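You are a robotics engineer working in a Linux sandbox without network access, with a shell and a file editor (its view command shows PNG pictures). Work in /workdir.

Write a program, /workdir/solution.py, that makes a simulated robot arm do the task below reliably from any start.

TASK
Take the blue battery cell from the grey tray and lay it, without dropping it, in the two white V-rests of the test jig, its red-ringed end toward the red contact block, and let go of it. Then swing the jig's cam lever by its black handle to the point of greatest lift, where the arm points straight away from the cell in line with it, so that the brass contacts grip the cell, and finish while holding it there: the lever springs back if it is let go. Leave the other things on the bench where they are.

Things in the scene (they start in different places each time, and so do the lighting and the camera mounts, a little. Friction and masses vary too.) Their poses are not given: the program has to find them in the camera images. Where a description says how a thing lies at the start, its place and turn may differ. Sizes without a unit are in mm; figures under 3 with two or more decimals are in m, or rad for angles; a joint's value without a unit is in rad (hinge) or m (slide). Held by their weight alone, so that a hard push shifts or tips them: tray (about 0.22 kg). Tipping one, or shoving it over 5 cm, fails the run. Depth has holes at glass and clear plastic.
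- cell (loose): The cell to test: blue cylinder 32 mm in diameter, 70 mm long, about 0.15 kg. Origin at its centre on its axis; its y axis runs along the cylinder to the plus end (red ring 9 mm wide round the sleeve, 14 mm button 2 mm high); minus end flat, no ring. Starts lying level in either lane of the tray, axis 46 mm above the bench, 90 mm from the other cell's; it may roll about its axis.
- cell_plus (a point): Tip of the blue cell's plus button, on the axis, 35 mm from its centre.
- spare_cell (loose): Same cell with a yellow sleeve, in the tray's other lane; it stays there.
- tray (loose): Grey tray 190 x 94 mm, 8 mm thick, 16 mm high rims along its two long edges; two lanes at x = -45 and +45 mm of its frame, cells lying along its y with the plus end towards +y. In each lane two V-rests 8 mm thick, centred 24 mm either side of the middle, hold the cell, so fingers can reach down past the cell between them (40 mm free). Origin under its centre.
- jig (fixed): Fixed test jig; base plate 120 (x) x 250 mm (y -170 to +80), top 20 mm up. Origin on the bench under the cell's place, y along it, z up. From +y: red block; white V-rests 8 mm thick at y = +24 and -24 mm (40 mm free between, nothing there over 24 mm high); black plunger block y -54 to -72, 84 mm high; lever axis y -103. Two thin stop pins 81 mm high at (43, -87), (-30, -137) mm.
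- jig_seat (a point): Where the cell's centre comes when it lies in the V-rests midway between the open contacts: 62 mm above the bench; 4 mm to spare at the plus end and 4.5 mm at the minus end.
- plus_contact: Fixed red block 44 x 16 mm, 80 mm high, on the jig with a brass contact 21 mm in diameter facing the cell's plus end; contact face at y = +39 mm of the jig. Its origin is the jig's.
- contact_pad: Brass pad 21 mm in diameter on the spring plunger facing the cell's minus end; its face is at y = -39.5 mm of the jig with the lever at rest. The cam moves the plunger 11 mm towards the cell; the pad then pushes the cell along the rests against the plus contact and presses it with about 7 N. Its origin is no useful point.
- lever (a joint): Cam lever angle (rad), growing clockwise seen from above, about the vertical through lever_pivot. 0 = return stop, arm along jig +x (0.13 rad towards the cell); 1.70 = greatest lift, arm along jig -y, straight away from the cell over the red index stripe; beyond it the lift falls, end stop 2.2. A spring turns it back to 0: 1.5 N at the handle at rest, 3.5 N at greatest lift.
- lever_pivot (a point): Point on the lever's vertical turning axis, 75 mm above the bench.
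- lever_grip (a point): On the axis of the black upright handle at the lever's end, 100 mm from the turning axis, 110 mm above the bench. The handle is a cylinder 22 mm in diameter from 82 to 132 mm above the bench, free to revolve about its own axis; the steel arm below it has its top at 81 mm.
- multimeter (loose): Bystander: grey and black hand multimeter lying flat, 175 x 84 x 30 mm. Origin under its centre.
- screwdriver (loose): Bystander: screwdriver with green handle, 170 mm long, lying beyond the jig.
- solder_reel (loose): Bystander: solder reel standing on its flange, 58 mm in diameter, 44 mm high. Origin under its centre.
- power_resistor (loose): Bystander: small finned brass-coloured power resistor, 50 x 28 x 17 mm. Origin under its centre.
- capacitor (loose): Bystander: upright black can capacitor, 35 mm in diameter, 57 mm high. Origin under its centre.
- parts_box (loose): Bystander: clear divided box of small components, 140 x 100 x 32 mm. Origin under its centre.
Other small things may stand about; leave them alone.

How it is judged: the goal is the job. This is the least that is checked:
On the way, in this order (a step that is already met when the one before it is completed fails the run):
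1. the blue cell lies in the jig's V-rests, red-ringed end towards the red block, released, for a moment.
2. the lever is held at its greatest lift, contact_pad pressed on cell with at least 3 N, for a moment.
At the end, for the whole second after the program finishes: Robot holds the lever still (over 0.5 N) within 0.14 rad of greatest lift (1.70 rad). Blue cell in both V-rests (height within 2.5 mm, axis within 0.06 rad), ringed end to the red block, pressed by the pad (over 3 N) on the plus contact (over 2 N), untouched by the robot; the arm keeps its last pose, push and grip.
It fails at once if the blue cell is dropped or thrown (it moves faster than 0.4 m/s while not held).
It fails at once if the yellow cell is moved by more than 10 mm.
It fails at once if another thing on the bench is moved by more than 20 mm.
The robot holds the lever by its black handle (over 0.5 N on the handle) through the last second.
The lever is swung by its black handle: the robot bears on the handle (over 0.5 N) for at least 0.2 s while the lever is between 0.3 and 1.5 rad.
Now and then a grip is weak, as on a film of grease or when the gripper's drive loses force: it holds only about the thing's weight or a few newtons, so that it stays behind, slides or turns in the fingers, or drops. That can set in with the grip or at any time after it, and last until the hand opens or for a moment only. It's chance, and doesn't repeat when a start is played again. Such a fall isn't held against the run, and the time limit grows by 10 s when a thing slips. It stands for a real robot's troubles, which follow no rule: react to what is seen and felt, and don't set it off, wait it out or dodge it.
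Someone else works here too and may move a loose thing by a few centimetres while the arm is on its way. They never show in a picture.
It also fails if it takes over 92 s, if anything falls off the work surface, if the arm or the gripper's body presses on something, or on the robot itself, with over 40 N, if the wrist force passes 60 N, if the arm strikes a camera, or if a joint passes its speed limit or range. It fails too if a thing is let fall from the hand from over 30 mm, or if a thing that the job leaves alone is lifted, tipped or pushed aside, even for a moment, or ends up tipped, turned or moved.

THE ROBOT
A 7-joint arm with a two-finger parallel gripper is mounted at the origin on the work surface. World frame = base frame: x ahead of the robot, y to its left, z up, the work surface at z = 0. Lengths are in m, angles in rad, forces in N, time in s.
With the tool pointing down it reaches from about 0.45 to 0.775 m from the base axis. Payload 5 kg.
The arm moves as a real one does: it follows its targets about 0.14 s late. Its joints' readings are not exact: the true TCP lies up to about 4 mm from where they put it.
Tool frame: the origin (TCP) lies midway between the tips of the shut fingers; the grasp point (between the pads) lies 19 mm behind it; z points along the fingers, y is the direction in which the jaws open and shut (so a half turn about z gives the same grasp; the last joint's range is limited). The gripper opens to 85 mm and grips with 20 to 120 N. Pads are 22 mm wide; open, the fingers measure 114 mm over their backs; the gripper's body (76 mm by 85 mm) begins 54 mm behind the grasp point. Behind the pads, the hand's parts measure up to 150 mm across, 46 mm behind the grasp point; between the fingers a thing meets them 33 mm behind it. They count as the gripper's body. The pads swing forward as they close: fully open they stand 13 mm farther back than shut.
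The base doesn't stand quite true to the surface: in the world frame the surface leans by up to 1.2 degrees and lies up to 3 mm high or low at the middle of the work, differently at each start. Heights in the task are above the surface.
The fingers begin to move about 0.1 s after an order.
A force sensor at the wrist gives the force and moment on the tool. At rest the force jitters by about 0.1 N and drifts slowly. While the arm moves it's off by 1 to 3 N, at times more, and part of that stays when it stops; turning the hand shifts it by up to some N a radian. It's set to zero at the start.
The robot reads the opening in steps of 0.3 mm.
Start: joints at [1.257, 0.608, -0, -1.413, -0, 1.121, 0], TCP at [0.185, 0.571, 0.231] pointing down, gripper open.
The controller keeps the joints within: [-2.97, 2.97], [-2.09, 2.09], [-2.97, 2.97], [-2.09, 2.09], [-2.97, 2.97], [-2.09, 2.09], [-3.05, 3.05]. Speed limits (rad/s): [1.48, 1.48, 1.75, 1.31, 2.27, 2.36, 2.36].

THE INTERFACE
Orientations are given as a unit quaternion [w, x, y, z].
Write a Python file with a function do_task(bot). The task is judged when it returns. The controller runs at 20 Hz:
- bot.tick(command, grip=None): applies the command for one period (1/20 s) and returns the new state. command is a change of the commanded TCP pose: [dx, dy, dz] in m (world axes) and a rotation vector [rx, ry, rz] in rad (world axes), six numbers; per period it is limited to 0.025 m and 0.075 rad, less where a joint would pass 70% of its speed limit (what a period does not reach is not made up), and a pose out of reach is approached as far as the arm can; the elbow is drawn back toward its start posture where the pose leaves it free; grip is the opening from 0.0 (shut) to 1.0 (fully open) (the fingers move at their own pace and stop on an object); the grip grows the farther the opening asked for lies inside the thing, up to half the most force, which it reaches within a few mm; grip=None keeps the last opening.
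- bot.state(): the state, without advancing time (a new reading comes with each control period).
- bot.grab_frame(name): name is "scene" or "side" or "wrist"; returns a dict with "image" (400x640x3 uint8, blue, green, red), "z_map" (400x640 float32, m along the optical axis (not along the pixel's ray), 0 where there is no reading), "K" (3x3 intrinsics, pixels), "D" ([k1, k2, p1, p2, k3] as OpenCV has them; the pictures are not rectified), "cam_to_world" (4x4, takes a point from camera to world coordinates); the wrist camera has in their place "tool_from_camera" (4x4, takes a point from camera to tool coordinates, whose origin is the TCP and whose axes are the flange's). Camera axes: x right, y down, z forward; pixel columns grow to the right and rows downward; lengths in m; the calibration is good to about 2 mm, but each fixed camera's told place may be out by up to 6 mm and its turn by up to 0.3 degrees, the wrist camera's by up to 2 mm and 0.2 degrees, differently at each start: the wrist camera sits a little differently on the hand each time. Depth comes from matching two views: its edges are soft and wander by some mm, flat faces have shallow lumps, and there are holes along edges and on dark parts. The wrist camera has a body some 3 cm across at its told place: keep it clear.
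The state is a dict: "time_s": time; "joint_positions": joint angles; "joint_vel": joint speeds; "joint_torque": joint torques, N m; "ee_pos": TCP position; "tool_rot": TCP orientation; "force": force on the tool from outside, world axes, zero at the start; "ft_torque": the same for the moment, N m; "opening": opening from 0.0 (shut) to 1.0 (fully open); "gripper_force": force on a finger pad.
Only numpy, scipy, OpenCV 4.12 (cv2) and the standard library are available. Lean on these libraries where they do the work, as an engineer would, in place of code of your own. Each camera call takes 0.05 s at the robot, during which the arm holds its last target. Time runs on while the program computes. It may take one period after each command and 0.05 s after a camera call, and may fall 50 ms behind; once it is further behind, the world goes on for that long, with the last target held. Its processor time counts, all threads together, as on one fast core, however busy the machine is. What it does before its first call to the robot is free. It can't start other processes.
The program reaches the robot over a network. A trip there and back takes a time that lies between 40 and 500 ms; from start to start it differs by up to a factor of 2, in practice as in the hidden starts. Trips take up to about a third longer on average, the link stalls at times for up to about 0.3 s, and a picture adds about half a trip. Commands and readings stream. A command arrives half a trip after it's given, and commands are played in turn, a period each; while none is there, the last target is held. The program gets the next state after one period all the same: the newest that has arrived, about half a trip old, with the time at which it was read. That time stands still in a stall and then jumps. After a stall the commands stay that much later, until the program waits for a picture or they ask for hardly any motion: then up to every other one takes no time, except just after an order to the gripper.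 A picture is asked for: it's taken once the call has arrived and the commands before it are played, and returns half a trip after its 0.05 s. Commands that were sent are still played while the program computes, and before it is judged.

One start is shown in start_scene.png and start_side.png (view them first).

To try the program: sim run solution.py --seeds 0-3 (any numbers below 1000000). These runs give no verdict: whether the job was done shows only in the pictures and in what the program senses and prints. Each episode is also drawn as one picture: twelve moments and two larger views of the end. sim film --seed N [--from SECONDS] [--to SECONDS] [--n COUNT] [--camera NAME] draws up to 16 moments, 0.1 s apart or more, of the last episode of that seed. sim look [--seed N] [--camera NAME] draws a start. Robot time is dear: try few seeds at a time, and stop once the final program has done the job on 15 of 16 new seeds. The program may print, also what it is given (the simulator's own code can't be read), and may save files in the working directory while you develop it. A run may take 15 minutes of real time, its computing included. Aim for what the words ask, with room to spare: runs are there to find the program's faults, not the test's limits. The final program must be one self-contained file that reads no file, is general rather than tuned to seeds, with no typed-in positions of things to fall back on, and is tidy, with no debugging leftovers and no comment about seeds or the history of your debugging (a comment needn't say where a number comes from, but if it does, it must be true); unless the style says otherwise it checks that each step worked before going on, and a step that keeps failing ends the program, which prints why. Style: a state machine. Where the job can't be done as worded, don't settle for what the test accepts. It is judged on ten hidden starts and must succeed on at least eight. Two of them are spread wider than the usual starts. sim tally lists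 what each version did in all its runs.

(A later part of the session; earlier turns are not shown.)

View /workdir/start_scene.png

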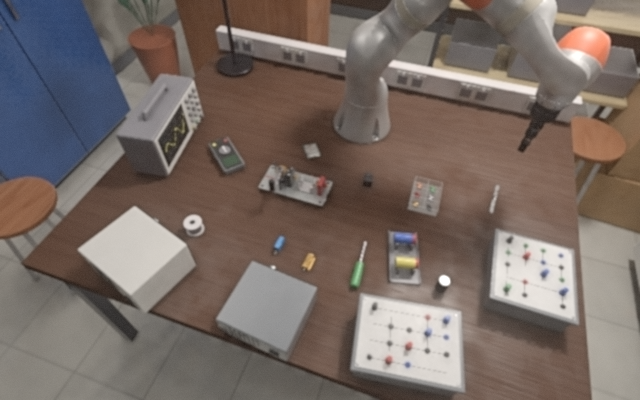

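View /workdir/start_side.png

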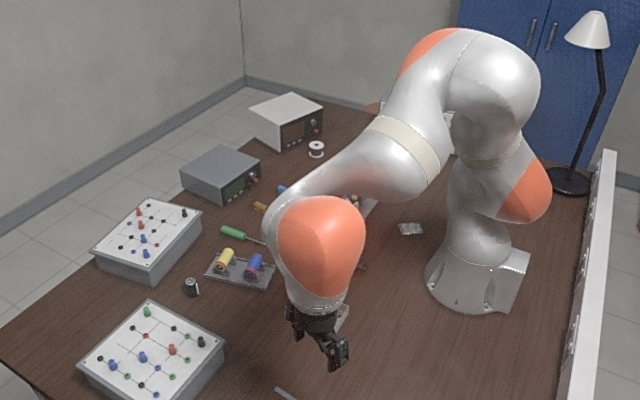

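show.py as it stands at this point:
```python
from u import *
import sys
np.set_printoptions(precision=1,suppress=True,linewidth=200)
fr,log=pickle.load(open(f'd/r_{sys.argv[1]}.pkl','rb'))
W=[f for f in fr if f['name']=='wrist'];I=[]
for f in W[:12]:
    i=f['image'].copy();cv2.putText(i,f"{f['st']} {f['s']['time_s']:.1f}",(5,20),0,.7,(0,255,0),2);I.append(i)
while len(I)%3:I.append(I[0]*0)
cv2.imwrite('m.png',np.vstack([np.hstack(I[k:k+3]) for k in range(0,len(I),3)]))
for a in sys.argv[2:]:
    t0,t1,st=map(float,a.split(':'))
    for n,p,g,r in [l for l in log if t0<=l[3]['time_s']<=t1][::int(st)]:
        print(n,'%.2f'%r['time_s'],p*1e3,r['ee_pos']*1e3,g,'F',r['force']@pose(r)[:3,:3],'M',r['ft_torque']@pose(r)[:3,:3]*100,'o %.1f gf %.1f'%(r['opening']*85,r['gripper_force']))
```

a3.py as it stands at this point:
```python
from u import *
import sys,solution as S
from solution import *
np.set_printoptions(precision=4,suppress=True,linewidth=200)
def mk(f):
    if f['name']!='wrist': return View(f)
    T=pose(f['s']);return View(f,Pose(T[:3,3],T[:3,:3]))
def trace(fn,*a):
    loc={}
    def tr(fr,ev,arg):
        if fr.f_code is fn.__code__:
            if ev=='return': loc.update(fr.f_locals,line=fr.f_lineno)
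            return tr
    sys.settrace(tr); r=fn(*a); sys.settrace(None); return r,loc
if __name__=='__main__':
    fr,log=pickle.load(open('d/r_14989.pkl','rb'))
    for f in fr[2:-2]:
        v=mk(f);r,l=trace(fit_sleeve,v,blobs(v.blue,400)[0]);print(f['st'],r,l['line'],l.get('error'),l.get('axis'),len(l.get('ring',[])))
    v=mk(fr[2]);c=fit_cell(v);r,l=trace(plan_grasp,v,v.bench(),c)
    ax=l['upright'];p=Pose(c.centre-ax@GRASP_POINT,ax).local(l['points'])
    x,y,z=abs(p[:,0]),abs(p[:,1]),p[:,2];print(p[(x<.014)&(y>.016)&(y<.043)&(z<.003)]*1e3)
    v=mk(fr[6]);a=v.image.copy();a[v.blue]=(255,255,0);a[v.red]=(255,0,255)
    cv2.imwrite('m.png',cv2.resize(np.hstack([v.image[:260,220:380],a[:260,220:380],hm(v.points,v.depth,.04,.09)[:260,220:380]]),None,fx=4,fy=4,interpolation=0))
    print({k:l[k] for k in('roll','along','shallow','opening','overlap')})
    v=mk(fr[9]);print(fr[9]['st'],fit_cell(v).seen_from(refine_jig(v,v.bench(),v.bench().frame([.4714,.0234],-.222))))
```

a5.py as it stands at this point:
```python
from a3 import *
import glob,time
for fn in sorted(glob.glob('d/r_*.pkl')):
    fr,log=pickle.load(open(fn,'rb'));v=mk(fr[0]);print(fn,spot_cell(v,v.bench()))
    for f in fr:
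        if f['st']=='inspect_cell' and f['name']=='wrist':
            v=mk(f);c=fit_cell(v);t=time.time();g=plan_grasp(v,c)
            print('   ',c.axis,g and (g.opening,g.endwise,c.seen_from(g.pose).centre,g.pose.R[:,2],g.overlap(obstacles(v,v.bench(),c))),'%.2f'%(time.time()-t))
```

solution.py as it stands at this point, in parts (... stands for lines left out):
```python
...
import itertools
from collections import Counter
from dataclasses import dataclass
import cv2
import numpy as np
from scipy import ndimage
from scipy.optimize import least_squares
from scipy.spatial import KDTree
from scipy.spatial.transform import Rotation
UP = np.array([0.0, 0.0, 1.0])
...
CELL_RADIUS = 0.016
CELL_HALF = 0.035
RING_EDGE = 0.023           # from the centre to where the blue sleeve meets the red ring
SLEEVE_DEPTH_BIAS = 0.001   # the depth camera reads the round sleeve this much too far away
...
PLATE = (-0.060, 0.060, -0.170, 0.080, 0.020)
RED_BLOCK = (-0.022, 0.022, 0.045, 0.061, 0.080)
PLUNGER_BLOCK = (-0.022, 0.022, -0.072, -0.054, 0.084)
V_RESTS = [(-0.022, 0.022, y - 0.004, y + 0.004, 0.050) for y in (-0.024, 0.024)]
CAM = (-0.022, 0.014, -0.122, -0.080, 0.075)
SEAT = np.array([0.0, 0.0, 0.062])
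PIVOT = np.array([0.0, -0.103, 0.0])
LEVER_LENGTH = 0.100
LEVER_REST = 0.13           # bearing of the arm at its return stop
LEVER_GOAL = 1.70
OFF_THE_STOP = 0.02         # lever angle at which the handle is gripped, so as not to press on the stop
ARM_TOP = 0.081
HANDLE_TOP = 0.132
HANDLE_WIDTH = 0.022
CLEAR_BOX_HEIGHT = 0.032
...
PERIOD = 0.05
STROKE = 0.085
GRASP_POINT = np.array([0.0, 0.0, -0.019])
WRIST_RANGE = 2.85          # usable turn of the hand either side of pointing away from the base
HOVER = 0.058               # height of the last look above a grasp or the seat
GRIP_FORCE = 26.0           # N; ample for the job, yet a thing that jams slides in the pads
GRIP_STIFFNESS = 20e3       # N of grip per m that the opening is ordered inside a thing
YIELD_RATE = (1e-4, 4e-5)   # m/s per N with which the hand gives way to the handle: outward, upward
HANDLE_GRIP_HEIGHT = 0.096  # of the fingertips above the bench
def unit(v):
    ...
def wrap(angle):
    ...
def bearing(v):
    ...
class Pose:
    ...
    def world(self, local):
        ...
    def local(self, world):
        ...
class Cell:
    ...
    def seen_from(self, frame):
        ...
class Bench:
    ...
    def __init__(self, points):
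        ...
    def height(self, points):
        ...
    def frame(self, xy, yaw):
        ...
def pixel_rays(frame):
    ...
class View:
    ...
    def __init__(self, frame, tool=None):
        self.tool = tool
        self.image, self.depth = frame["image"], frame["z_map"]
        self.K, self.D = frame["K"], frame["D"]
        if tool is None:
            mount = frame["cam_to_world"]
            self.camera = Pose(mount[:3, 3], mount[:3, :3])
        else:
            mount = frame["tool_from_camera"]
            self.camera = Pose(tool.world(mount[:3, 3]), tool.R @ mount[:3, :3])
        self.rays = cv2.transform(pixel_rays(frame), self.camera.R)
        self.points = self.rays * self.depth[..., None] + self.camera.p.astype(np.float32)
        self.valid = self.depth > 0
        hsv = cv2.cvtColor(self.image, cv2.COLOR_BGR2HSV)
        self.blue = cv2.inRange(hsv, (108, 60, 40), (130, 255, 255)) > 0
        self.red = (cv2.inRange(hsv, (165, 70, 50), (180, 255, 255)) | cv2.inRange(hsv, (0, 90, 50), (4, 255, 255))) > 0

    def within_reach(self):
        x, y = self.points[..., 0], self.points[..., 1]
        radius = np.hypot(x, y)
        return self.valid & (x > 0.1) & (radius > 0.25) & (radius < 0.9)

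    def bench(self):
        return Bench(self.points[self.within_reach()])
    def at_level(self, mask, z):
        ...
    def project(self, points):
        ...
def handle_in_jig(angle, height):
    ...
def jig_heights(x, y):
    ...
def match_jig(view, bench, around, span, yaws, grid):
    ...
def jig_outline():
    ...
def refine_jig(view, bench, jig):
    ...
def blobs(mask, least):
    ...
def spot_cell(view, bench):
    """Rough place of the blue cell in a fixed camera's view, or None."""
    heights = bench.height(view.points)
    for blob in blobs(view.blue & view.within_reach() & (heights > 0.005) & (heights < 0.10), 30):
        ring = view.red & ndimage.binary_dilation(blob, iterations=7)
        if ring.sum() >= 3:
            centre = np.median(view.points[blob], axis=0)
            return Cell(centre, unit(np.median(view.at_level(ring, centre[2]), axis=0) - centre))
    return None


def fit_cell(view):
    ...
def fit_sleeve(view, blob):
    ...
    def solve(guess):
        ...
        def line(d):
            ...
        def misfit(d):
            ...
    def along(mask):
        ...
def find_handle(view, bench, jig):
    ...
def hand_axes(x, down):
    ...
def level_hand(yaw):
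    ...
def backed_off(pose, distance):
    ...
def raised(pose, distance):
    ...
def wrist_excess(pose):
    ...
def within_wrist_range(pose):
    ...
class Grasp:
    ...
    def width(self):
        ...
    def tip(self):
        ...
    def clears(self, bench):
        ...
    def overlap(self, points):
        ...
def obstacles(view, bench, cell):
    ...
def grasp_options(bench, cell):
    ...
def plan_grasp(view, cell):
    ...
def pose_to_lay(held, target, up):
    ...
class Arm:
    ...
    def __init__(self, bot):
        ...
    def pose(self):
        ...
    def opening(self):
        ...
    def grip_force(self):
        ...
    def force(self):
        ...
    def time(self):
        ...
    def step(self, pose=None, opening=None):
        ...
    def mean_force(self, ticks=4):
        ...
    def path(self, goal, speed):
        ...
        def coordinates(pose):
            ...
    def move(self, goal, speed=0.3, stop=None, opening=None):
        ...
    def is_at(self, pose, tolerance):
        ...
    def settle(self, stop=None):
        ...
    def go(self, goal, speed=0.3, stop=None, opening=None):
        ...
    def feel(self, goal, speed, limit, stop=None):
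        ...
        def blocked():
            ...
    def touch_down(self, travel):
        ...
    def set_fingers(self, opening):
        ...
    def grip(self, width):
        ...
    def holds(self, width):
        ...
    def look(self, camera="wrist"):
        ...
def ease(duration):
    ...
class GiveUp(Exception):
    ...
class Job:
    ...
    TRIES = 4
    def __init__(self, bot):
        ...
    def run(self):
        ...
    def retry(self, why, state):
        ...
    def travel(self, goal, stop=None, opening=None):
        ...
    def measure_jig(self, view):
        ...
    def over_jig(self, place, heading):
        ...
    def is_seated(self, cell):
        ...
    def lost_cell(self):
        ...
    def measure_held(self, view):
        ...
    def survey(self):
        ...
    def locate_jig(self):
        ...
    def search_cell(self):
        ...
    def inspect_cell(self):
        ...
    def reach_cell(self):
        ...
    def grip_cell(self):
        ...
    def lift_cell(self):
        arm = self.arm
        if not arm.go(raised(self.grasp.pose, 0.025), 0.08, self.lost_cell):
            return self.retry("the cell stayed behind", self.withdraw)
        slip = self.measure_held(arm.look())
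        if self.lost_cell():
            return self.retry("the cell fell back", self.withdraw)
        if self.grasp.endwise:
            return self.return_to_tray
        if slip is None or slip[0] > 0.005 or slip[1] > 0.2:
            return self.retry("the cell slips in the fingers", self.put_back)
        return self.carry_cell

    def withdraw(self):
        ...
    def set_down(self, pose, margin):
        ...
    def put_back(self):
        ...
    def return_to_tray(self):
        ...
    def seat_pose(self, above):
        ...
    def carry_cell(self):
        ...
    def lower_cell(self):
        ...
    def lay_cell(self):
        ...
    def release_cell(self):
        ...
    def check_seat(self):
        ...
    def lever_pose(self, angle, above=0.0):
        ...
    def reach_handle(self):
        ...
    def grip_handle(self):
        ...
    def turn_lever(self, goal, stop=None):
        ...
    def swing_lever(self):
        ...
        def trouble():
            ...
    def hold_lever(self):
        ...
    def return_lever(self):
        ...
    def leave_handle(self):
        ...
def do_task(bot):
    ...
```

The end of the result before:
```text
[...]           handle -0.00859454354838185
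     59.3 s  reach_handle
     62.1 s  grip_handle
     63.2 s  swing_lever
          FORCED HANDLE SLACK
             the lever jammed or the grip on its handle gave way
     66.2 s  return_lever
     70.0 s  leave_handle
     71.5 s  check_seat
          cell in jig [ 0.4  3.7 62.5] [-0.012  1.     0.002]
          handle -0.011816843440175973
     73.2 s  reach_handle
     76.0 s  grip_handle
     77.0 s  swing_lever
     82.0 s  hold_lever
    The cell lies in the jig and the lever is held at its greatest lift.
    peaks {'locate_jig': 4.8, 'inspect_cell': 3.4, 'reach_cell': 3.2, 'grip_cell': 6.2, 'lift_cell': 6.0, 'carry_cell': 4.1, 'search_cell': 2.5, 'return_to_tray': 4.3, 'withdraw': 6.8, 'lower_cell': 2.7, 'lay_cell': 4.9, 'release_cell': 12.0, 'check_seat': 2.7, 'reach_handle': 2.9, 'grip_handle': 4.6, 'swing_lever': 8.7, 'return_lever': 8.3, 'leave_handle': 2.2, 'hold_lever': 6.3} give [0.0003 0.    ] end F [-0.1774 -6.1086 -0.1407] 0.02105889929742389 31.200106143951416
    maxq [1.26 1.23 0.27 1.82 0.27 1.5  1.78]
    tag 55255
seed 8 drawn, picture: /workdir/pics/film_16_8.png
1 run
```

```bash
cd /workdir; python3 show.py 55255; cp m.png m2.png; python3 show.py 80020; python3 -c "
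from a3 import *
for t in ('55255','80020'):
  fr,log=pickle.load(open(f'd/r_{t}.pkl','rb'))
  for n,p,g,r in [l for l in log if l[0]=='reach_cell' and 19<l[3]['time_s']<27][::8]: print(round(r['time_s'],1),p,r['ee_pos'],pose(r)[:3,2],r['force'].round(1))
"
```

View /workdir/m.png

View /workdir/m2.png

```text
19.9 [ 0.6726 -0.055   0.16  ] [ 0.6726 -0.055   0.16  ] [-0.  0. -1.] [-0.6  0.6  0.3]
20.3 [ 0.6735 -0.0554  0.1591] [ 0.6727 -0.0551  0.1599] [-0.0011 -0.0014 -1.    ] [-0.4  0.1  0.3]
20.7 [ 0.6756 -0.0563  0.1572] [ 0.6737 -0.0555  0.1589] [-0.0203 -0.0182 -0.9996] [-0.6  1.1 -0.3]
21.1 [ 0.6782 -0.0574  0.1547] [ 0.6749 -0.0561  0.1578] [-0.0489 -0.0298 -0.9984] [-0.8  0.8  0.1]
21.5 [ 0.6807 -0.0585  0.1523] [ 0.6774 -0.0571  0.1554] [-0.1166 -0.0203 -0.993 ] [-0.8  1.9  0.5]
21.9 [ 0.6824 -0.0593  0.1507] [ 0.6799 -0.0581  0.1531] [-0.1753  0.0353 -0.9839] [-0.8  1.9  0.2]
22.3 [ 0.6828 -0.0594  0.1457] [ 0.682  -0.0591  0.151 ] [-0.2003  0.1131 -0.9732] [0.2 2.2 0.2]
22.8 [ 0.6828 -0.0594  0.0754] [ 0.6828 -0.0595  0.1497] [-0.2007  0.1485 -0.9683] [0.2 2.  1.3]
23.1 [ 0.6828 -0.0594  0.0581] [ 0.683  -0.0595  0.098 ] [-0.2008  0.1496 -0.9682] [0.  2.2 0.4]
23.5 [ 0.6828 -0.0594  0.0581] [ 0.6827 -0.0594  0.0586] [-0.2011  0.1497 -0.9681] [0.1 2.  0.1]
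24.5 [ 0.6816 -0.0583  0.0513] [ 0.6828 -0.0594  0.0578] [-0.2008  0.1496 -0.9681] [0.4 1.9 0.3]
24.9 [ 0.6781 -0.0548  0.0314] [ 0.6813 -0.0579  0.0492] [-0.2007  0.1496 -0.9682] [0.1 2.2 0.7]
25.3 [ 0.6744 -0.0513  0.0107] [ 0.6776 -0.0543  0.0283] [-0.2008  0.1496 -0.9681] [1.  2.6 0.7]
25.6 [ 0.6728 -0.0498  0.002 ] [ 0.6742 -0.0511  0.0098] [-0.2009  0.1496 -0.9681] [0.5 2.3 0.2]
19.5 [0.6719 0.4065 0.1599] [0.6719 0.4064 0.16  ] [ 0. -0. -1.] [-0.2  0.2 -0.2]
19.9 [0.6709 0.4065 0.1547] [0.6718 0.4065 0.1596] [-0.0004  0.0018 -1.    ] [-0.3  0.2  0.1]
20.3 [0.6687 0.4065 0.1423] [0.6707 0.4065 0.1536] [-0.0014  0.0255 -0.9997] [-0.5  0.4  0.3]
20.7 [0.6658 0.4066 0.1259] [0.6684 0.4067 0.1404] [ 0.02   0.075 -0.997] [-0.3 -0.5  0.1]
21.1 [0.6629 0.4066 0.1099] [0.6657 0.4067 0.1249] [ 0.0812  0.1116 -0.9904] [-0.  -0.4  0.3]
21.5 [0.6609 0.4066 0.0982] [0.6627 0.4067 0.1088] [ 0.1706  0.1058 -0.9796] [-0.3 -0.7  0.3]
21.9 [0.6601 0.4066 0.094 ] [0.6608 0.4067 0.098 ] [ 0.2321  0.0712 -0.9701] [-0.2 -1.   0.6]
22.3 [0.6601 0.4066 0.0698] [0.6601 0.4066 0.0932] [ 0.2535  0.0518 -0.9659] [-0.3 -0.9  1. ]
22.7 [0.6601 0.4066 0.0698] [0.66   0.4065 0.0711] [ 0.2537  0.0511 -0.9659] [ 0.2 -0.6 -0.5]
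23.6 [0.6615 0.4069 0.0649] [0.6601 0.4067 0.0698] [ 0.254   0.0514 -0.9659] [-0.3 -0.6  0.1]
23.9 [0.667  0.4078 0.0463] [0.662  0.407  0.0636] [ 0.2541  0.0513 -0.9658] [-0.2 -0.7 -0. ]
24.4 [0.6732 0.4089 0.0251] [0.6676 0.408  0.0441] [ 0.254   0.0513 -0.9658] [-0.1 -0.9  0.6]
24.8 [0.6763 0.4094 0.0145] [0.6737 0.4089 0.0233] [ 0.2539  0.0513 -0.9659] [-0.4 -0.6  0.3]
25.2 [0.6763 0.4094 0.0143] [0.6762 0.4094 0.0145] [ 0.2539  0.0512 -0.9659] [-0.4 -0.8  0.2]
```

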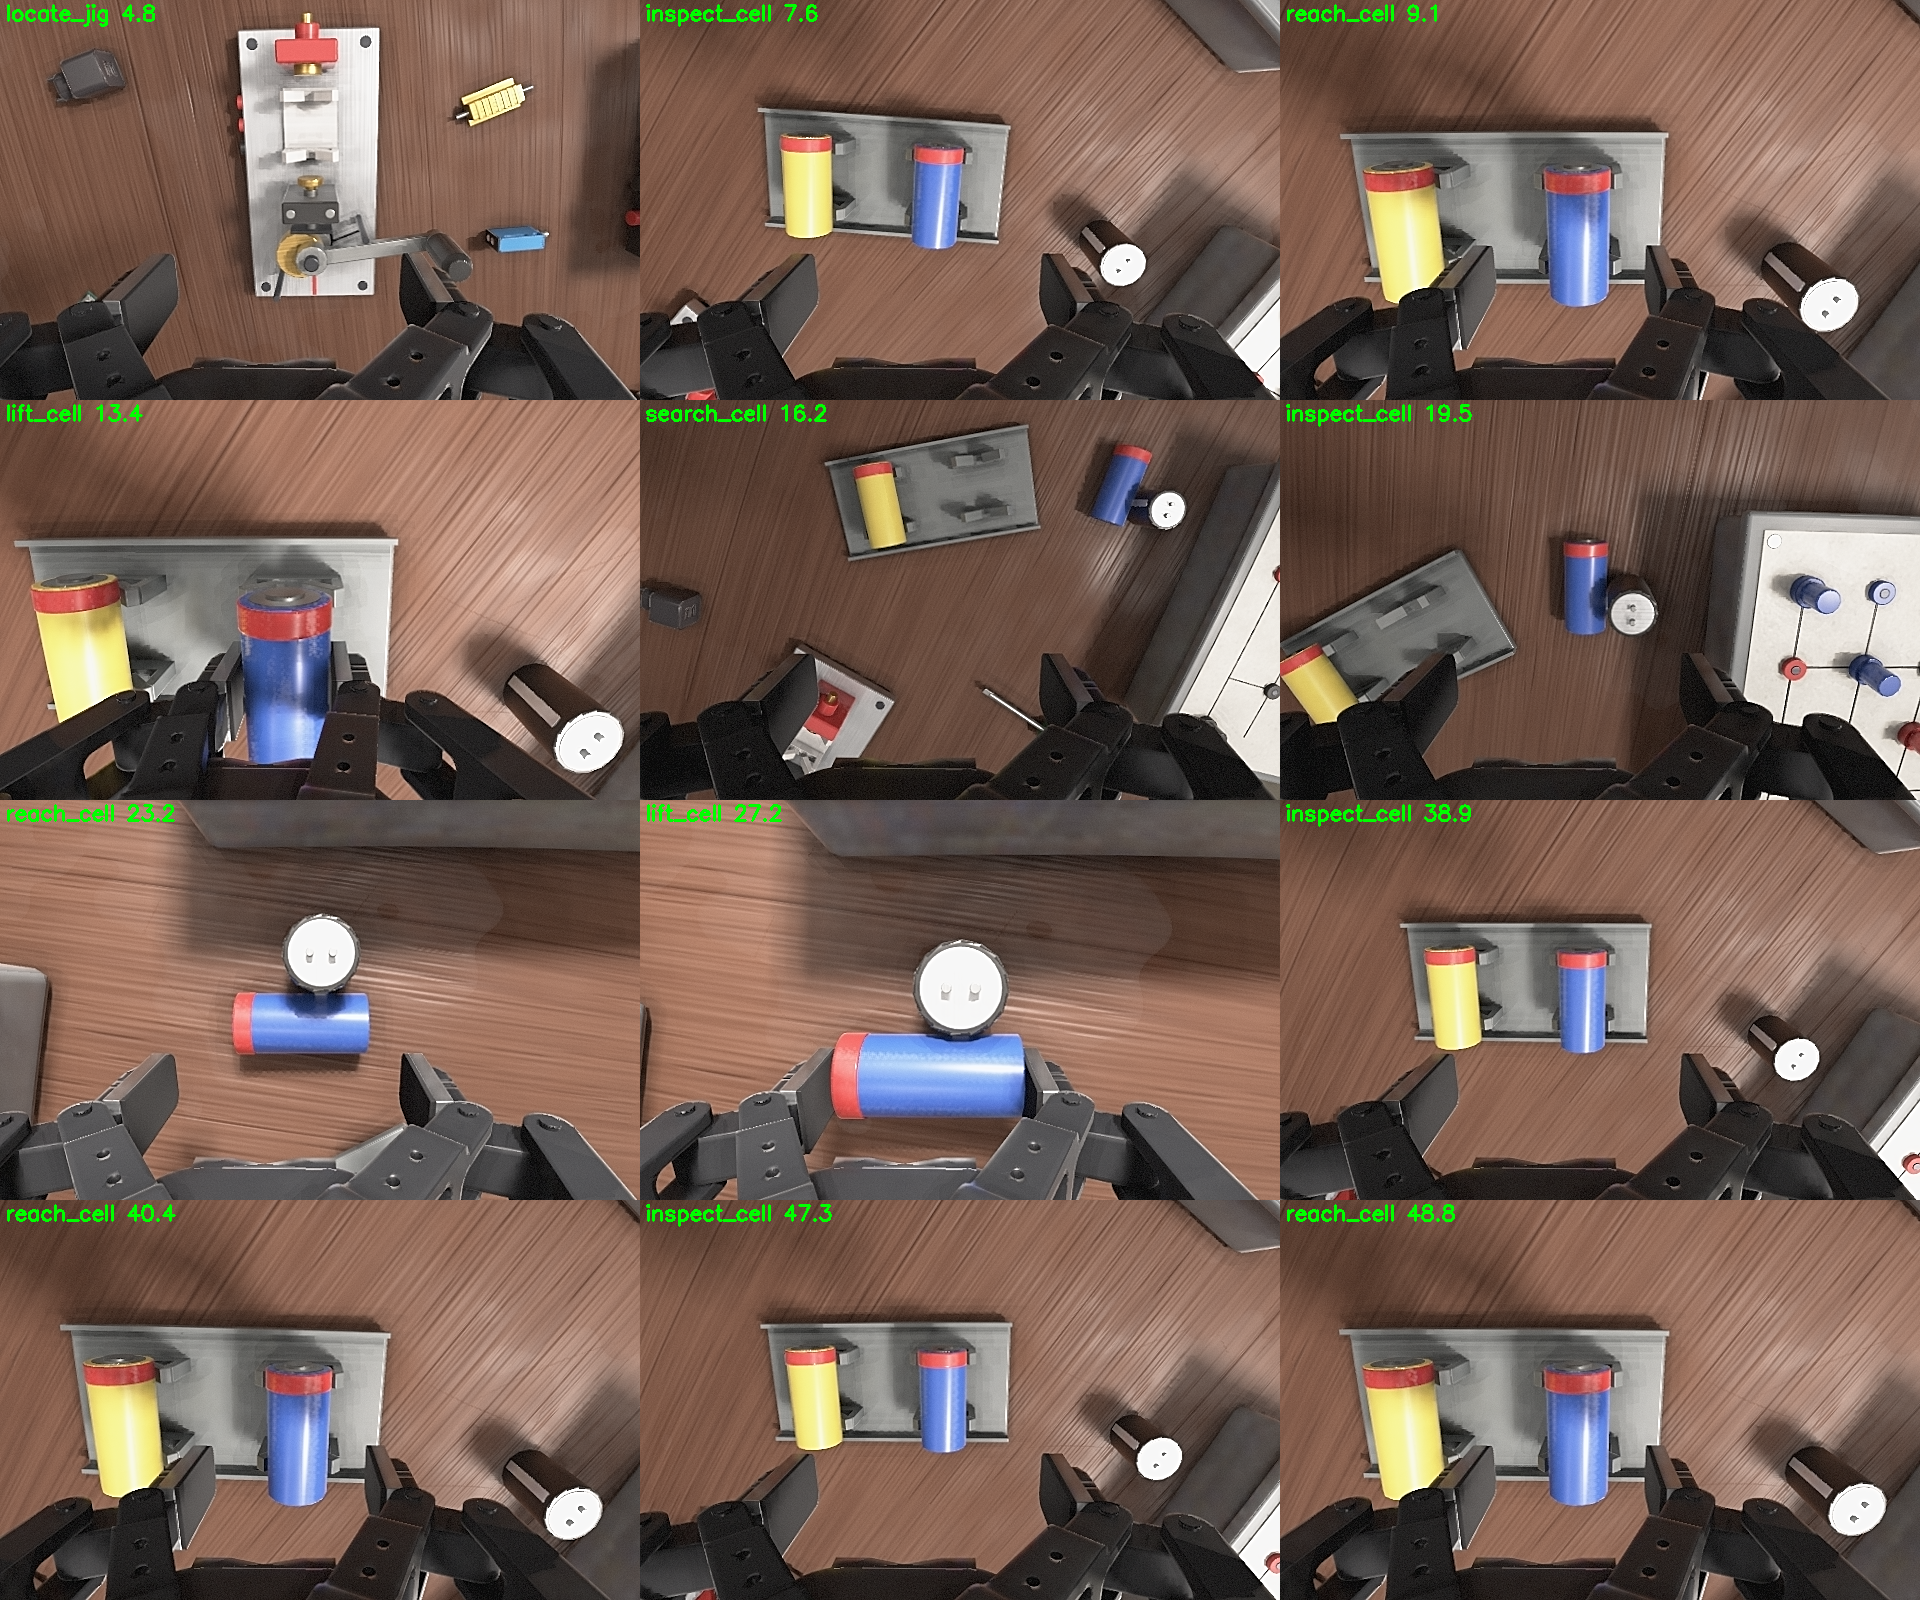

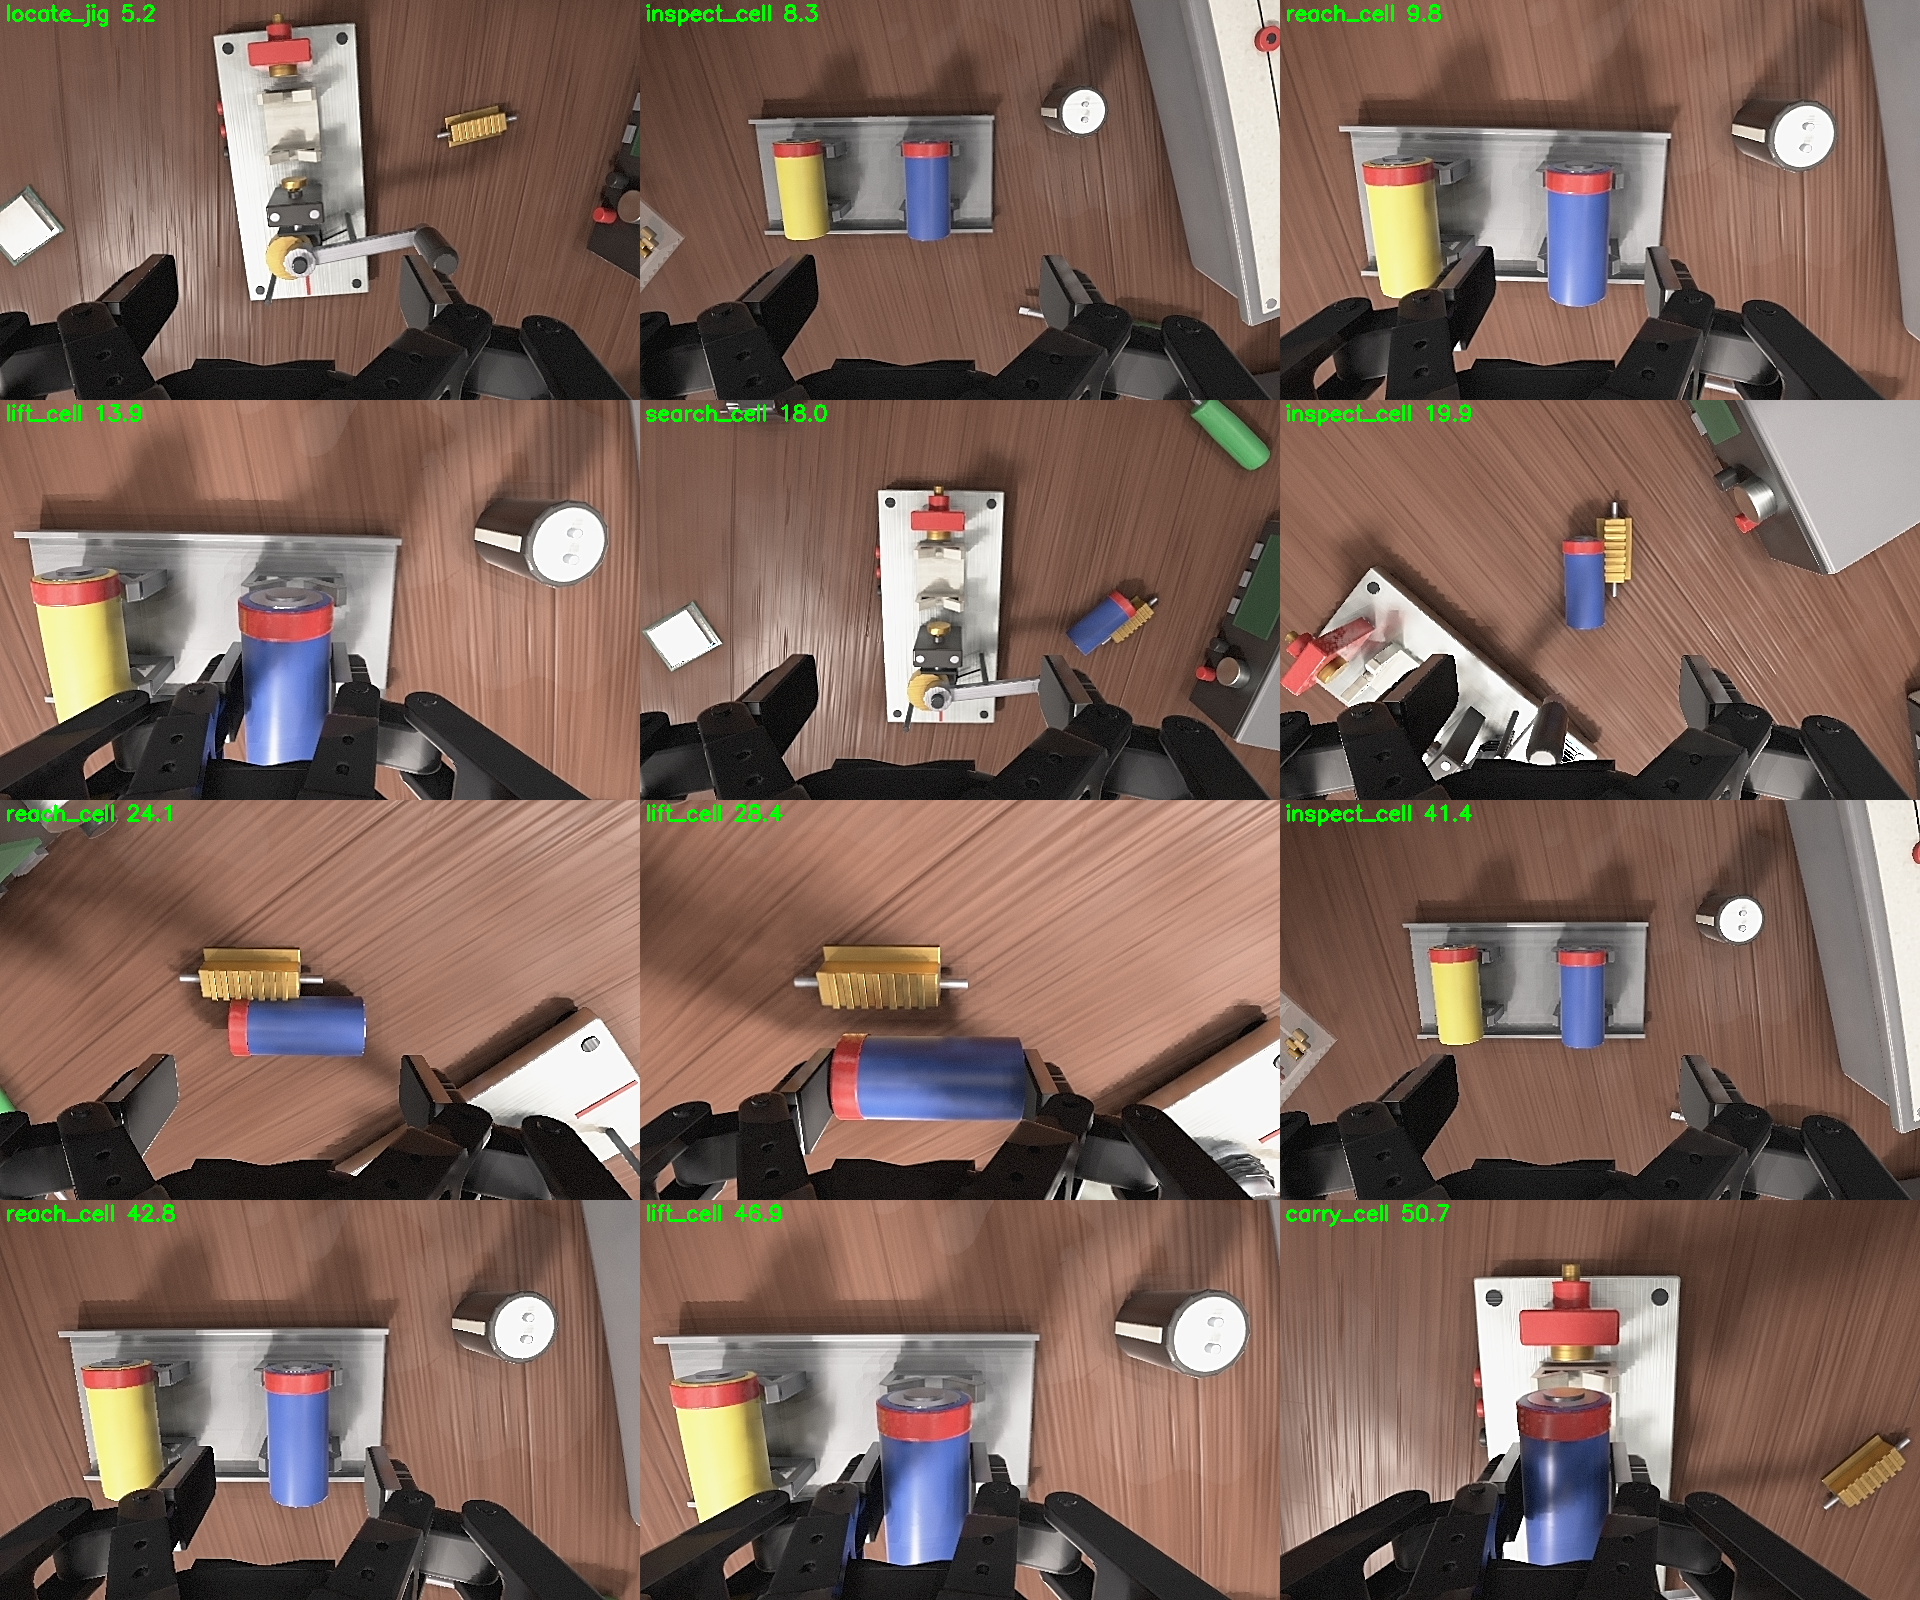

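```bash
cd /workdir; cat > a6.py <<'E'
from a3 import *
import glob
gains={'dark':(.55,.55,.55),'bright':(1.45,1.45,1.45),'warm':(.82,1,1.15),'cool':(1.15,1,.85)}
res={k:[] for k in gains};rj={k:[] for k in gains};ag=[]
for fn in sorted(glob.glob('d/r_*.pkl')):
    fr,log=pickle.load(open(fn,'rb'));jig=None
    for f in fr[:-2]:
        v=mk(f)
        if f['name']!='wrist':
            if f['st']=='survey':
                jig,_=match_jig(v,v.bench(),(.55,0),.6,np.arange(-np.pi,np.pi,.1),.005)
                for k,g in gains.items():
                    w=mk(dict(f,image=np.clip(f['image']*np.array(g),0,255).astype(np.uint8)))
                    if spot_cell(w,w.bench()) is None: print('spot fail',fn,k)
            continue
        if f['st']=='locate_jig': jig,_=match_jig(v,v.bench(),jig.world([0,-.045,0])[:2],.19,bearing(jig.R[:,0])+np.arange(-.15,.16,.025),.0025)
        c=fit_cell(v); J=f['st'] in('locate_jig','carry_cell','check_seat')
        if J:
            j0,l=trace(refine_jig,v,v.bench(),jig);jig=j0 or jig; ag.append((f['st'],round(l['agree'].mean(),2),(l['agree']@abs(l['n'][:,:2])).min()))
        for k,g in gains.items():
            w=mk(dict(f,image=np.clip(f['image']*np.array(g),0,255).astype(np.uint8)))
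            if c:
                d=fit_cell(w); e=np.inf if d is None else np.linalg.norm(d.centre-c.centre)*1e3+35*np.linalg.norm(d.axis-c.axis); res[k].append(e)
                if e>1.5: print(fn,f['st'],k,e)
            if J:
                j=refine_jig(w,w.bench(),jig); rj[k].append(np.inf if j is None else np.linalg.norm(j.p-jig.p)*1e3)
for k in gains: print(k,len(res[k]),np.percentile(res[k],[50,90]),max(res[k]),'jig',max(rj[k]))
print(sorted(ag,key=lambda a:a[1])[:5],sorted(ag,key=lambda a:a[2])[:3])
E
python3 a6.py
```

```text
spot fail d/r_11575.pkl cool
d/r_11575.pkl inspect_cell bright inf
d/r_11575.pkl inspect_cell bright 5.877069357900506
d/r_11575.pkl search_cell bright 3.326567361888803
d/r_11575.pkl search_cell warm 2.1246992678321024
d/r_11575.pkl reach_cell bright 1.7483934500715983
spot fail d/r_14989.pkl warm
spot fail d/r_14989.pkl cool
spot fail d/r_25508.pkl warm
spot fail d/r_25508.pkl cool
d/r_25508.pkl inspect_cell warm 1.9276315183158577
d/r_25508.pkl reach_cell warm 1.773944950567961
d/r_25508.pkl search_cell warm 6.796098164546663
d/r_25508.pkl reach_cell bright 5.343607980480657
spot fail d/r_40282.pkl warm
spot fail d/r_40282.pkl cool
d/r_40282.pkl inspect_cell bright 3.0539142917626494
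d/r_40282.pkl inspect_cell warm 8.792471589811452
d/r_40282.pkl reach_cell warm 2.232373186492886
d/r_40282.pkl reach_cell cool 2.159903860895681
d/r_40282.pkl inspect_cell bright 1.748467035843841
d/r_40282.pkl inspect_cell warm 4.597824873865235
d/r_40282.pkl inspect_cell cool 1.66440258854289
d/r_40282.pkl reach_cell warm 2.999344368910682
d/r_40282.pkl reach_cell cool 2.3741172299458038
d/r_40282.pkl lift_cell cool inf
d/r_40282.pkl carry_cell warm inf
spot fail d/r_55255.pkl warm
spot fail d/r_55255.pkl cool
d/r_55255.pkl inspect_cell warm 2.1108824980056595
d/r_55255.pkl search_cell warm 1.5983636365455962
d/r_55255.pkl search_cell cool 1.535787749008864
d/r_55255.pkl lift_cell warm 11.384086416120013
d/r_55255.pkl inspect_cell warm 2.3925553149321432
d/r_55255.pkl reach_cell warm 2.347698494286024
d/r_55255.pkl carry_cell warm 1.530736482033682
spot fail d/r_57795.pkl cool
d/r_57795.pkl inspect_cell bright inf
d/r_57795.pkl inspect_cell warm 3.679319244065035
d/r_57795.pkl inspect_cell cool inf
d/r_80020.pkl inspect_cell bright 2.634137849130301
d/r_80020.pkl inspect_cell warm 1.9756729444598307
d/r_80020.pkl reach_cell bright 2.092717229561165
d/r_80020.pkl search_cell warm 6.1559343237943915
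d/r_80020.pkl reach_cell bright 3.345585978904353
d/r_80020.pkl lift_cell bright inf
d/r_80020.pkl inspect_cell bright 1.591494985547123
d/r_80020.pkl inspect_cell cool 2.0143181667490513
d/r_80020.pkl reach_cell bright 1.575802610699117
d/r_80020.pkl inspect_cell bright 1.94887496830792
d/r_80020.pkl inspect_cell cool 1.7642205426218411
spot fail d/r_96316.pkl cool
d/r_96316.pkl inspect_cell bright 4.891117759989399
spot fail d/r_98509.pkl cool
dark 60 [0.2007 0.3443] 0.5981665537579356 jig 0.05885022172918776
bright 60 [0.4983 3.5001] inf jig 0.38010530073496135
warm 60 [1.0426 3.7712] inf jig 0.17127212520426718
cool 60 [0.7026 1.6744] inf jig 0.18219457938150915
[('carry_cell', np.float64(0.78), np.float64(41.0)), ('locate_jig', np.float64(0.81), np.float64(45.0)), ('locate_jig', np.float64(0.83), np.float64(49.0)), ('carry_cell', np.float64(0.83), np.float64(49.0)), ('carry_cell', np.float64(0.87), np.float64(55.0))] [('carry_cell', np.float64(0.78), np.float64(41.0)), ('locate_jig', np.float64(0.81), np.float64(45.0)), ('locate_jig', np.float64(0.83), np.float64(49.0))]
```

```bash
cd /workdir; python3 - <<'E'
s=open('solution.py').read()
def rep(a,b,n=1):
    global s
    assert s.count(a)==n,(a,s.count(a)); s=s.replace(a,b)
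def between(a,b,new):
    global s
    i=s.index(a);j=s.index(b,i); s=s[:i]+new+s[j:]
between("        self.blue = cv2.inRange","\n    def within_reach",'''        self.hue = hsv[..., 0]
        blue = cv2.inRange(hsv, (98, 45, 25), (135, 255, 255))
        self.blue = cv2.morphologyEx(blue, cv2.MORPH_CLOSE, np.ones((5, 5), np.uint8)) > 0     # bridges highlights
        self.red = (cv2.inRange(hsv, (160, 60, 40), (180, 255, 255)) | cv2.inRange(hsv, (0, 90, 40), (4, 255, 255))) > 0
''')
rep("        if ring.sum() >= 3:","        if ring.sum() >= 3 and np.median(view.hue[blob]) > 106:     # deep blue, not sky blue")
rep("if not arm.go(raised(self.grasp.pose, 0.025), 0.08, self.lost_cell):","""lift = backed_off if self.grasp.endwise else raised
        if not arm.go(lift(self.grasp.pose, 0.025), 0.08, self.lost_cell):""")
open('solution.py','w').write(s)
E
python3 a6.py; python3 a5.py | cut -c1-150
```

```text
spot fail d/r_11575.pkl cool
d/r_11575.pkl inspect_cell cool inf
d/r_11575.pkl reach_cell cool inf
d/r_11575.pkl inspect_cell cool inf
d/r_11575.pkl reach_cell cool inf
d/r_11575.pkl lift_cell cool inf
d/r_11575.pkl search_cell cool inf
d/r_11575.pkl lift_cell cool inf
d/r_11575.pkl carry_cell cool inf
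spot fail d/r_14989.pkl warm
spot fail d/r_14989.pkl cool
spot fail d/r_25508.pkl warm
spot fail d/r_25508.pkl cool
d/r_25508.pkl inspect_cell cool inf
d/r_25508.pkl reach_cell cool inf
d/r_25508.pkl lift_cell cool inf
d/r_25508.pkl search_cell warm 7.188095834198838
d/r_25508.pkl search_cell cool inf
d/r_25508.pkl inspect_cell cool inf
d/r_25508.pkl reach_cell cool inf
d/r_25508.pkl lift_cell cool inf
spot fail d/r_40282.pkl warm
spot fail d/r_40282.pkl cool
d/r_40282.pkl inspect_cell cool inf
d/r_40282.pkl reach_cell cool inf
d/r_40282.pkl inspect_cell cool inf
d/r_40282.pkl reach_cell cool inf
d/r_40282.pkl lift_cell warm 1.5990258593273805
d/r_40282.pkl lift_cell cool inf
d/r_40282.pkl carry_cell cool inf
spot fail d/r_55255.pkl cool
d/r_55255.pkl inspect_cell cool inf
d/r_55255.pkl reach_cell cool inf
d/r_55255.pkl lift_cell cool inf
d/r_55255.pkl search_cell cool 1.597166506551404
d/r_55255.pkl inspect_cell cool inf
d/r_55255.pkl reach_cell cool inf
d/r_55255.pkl lift_cell cool inf
d/r_55255.pkl carry_cell cool inf
d/r_55255.pkl lower_cell cool 73.34123673196945
spot fail d/r_57795.pkl cool
d/r_57795.pkl inspect_cell cool inf
d/r_57795.pkl reach_cell cool inf
d/r_57795.pkl lift_cell cool inf
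d/r_57795.pkl carry_cell cool inf
spot fail d/r_80020.pkl cool
d/r_80020.pkl inspect_cell warm 1.8592212518983111
d/r_80020.pkl inspect_cell cool inf
d/r_80020.pkl reach_cell cool inf
d/r_80020.pkl lift_cell cool inf
d/r_80020.pkl search_cell warm 1.7481769010994344
d/r_80020.pkl search_cell cool 1.6521416979482446
d/r_80020.pkl inspect_cell cool inf
d/r_80020.pkl lift_cell cool inf
d/r_80020.pkl inspect_cell bright 1.8602669895439043
d/r_80020.pkl inspect_cell warm 2.1066031788031827
d/r_80020.pkl inspect_cell cool inf
d/r_80020.pkl reach_cell cool inf
d/r_80020.pkl inspect_cell bright 1.8931744744603742
d/r_80020.pkl inspect_cell warm 2.0726622563702843
d/r_80020.pkl inspect_cell cool inf
d/r_80020.pkl reach_cell cool inf
d/r_80020.pkl lift_cell cool inf
d/r_80020.pkl carry_cell cool inf
spot fail d/r_96316.pkl cool
d/r_96316.pkl inspect_cell cool inf
d/r_96316.pkl reach_cell cool inf
d/r_96316.pkl lift_cell cool inf
d/r_96316.pkl carry_cell cool inf
spot fail d/r_98509.pkl cool
d/r_98509.pkl inspect_cell cool inf
d/r_98509.pkl reach_cell cool inf
d/r_98509.pkl lift_cell cool inf
d/r_98509.pkl carry_cell cool inf
dark 60 [0.179  0.4072] 0.7836651456318436 jig 0.05885022172918776
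bright 60 [0.2381 0.5202] 1.8931744744603742 jig 0.38010530073496135
warm 60 [0.7686 1.48  ] 7.188095834198838 jig 0.17127212520426718
cool 60 [nan nan] inf jig 0.18219457938150915
[('carry_cell', np.float64(0.78), np.float64(41.0)), ('locate_jig', np.float64(0.81), np.float64(45.0)), ('locate_jig', np.float64(0.83), np.float64(49.0)), ('carry_cell', np.float64(0.83), np.float64(49.0)), ('carry_cell', np.float64(0.87), np.float64(55.0))] [('carry_cell', np.float64(0.78), np.float64(41.0)), ('locate_jig', np.float64(0.81), np.float64(45.0)), ('locate_jig', np.float64(0.83), np.float64(49.0))]
d/r_11575.pkl Cell(centre=array([0.3891, 0.2524, 0.0562], dtype=float32), axis=array([-0.1637,  0.9865,  0.    ]))
    [0.2351 0.9718 0.0203] (0.06, False, array([ 0.   ,  0.   , -0.019]), array([-0.0006,  0.021 , -0.9998]), np.int64(0)) 0.11
    [0.2241 0.9743 0.0233] (0.06, False, array([-0.   ,  0.   , -0.019]), array([-0.0001,  0.0239, -0.9997]), np.int64(0)) 0.09
    [0.4882 0.8725 0.018 ] (0.06, False, array([-0.    ,  0.    , -0.0115]), array([ 0.0004,  0.0205, -0.9998]), np.int64(0)) 0.09
d/r_14989.pkl Cell(centre=array([0.4781, 0.2813, 0.0579], dtype=float32), axis=array([0.6336, 0.7736, 0.    ]))
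    [ 0.591   0.8066 -0.0038] (0.06, False, array([-0.   ,  0.   , -0.019]), array([-0.0094,  0.0022, -1.    ]), np.int64(0)) 0.10
d/r_25508.pkl Cell(centre=array([0.5449, 0.3662, 0.0547], dtype=float32), axis=array([-0.0084,  1.    ,  0.    ]))
    [0.0835 0.9965 0.0062] (0.06, False, array([ 0.   ,  0.   , -0.019]), array([-0.0158,  0.0076, -0.9998]), np.int64(0)) 0.09
    [-0.9863  0.1642  0.014 ] (0.06, False, array([ 0.    , -0.    , -0.0115]), array([-0.0141,  0.    , -0.9999]), np.int64(0)) 0.10
d/r_40282.pkl Cell(centre=array([0.4781, 0.2813, 0.0579], dtype=float32), axis=array([0.6336, 0.7736, 0.    ]))
    [ 0.5984  0.8011 -0.0051] (0.06, False, array([-0.   , -0.   , -0.019]), array([-0.0101,  0.0012, -0.9999]), np.int64(0)) 0.10
    [ 0.5967  0.8023 -0.0157] (0.06, False, array([ 0.   , -0.   , -0.019]), array([-0.0166, -0.0072, -0.9998]), np.int64(0)) 0.10
d/r_55255.pkl Cell(centre=array([0.6007, 0.3354, 0.0438], dtype=float32), axis=array([0.159 , 0.9873, 0.    ]))
    [ 0.1899  0.9817 -0.0099] (0.06, False, array([ 0.   , -0.   , -0.019]), array([-0.0072, -0.0087, -0.9999]), np.int64(0)) 0.10
    [0.6011 0.7992 0.0048] (0.085, True, array([ 0.   , -0.   , -0.012]), array([-0.1974,  0.1542, -0.9681]), np.int64(0)) 0.09
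    [ 0.2065  0.9784 -0.0006] (0.06, False, array([ 0.   , -0.   , -0.019]), array([-0.0062,  0.0007, -1.    ]), np.int64(0)) 0.07
d/r_57795.pkl Cell(centre=array([0.4932, 0.2297, 0.0463], dtype=float32), axis=array([-0.097 ,  0.9953,  0.    ]))
    [-0.0775  0.9969 -0.0108] (0.06, False, array([ 0.   , -0.   , -0.019]), array([-0.0177, -0.0122, -0.9998]), np.int64(0)) 0.07
d/r_80020.pkl Cell(centre=array([0.5607, 0.3514, 0.0599], dtype=float32), axis=array([-0.618 ,  0.7862,  0.    ]))
    [-0.5687  0.8224  0.0104] (0.06, False, array([-0.   , -0.   , -0.019]), array([ 0.0075,  0.0178, -0.9998]), np.int64(0)) 0.07
    [-0.1365  0.9906  0.013 ] (0.085, True, array([ 0.   , -0.   , -0.017]), array([ 0.2545,  0.0477, -0.9659]), np.int64(0)) 0.08
    [-0.573   0.8195  0.0123] (0.06, False, array([ 0.   , -0.   , -0.019]), array([ 0.006 ,  0.0192, -0.9998]), np.int64(0)) 0.07
    [-0.5579  0.8299  0.0057] (0.06, False, array([ 0.   , -0.   , -0.019]), array([ 0.0104,  0.0138, -0.9998]), np.int64(0)) 0.07
d/r_96316.pkl Cell(centre=array([0.5364, 0.2989, 0.0501], dtype=float32), axis=array([0.3878, 0.9217, 0.    ]))
    [0.4925 0.8702 0.0151] (0.06, False, array([ 0.   , -0.   , -0.019]), array([ 0.005 ,  0.0145, -0.9999]), np.int64(0)) 0.07
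d/r_98509.pkl Cell(centre=array([0.6222, 0.2614, 0.0516], dtype=float32), axis=array([0.147 , 0.9891, 0.    ]))
    [0.227  0.9738 0.0099] (0.06, False, array([-0.   , -0.   , -0.019]), array([ 0.0178,  0.006 , -0.9998]), np.int64(0)) 0.10
numpy/lib/_function_base_impl.py:4671: RuntimeWarning: invalid value encountered in subtract
  diff_b_a = subtract(b, a)
```

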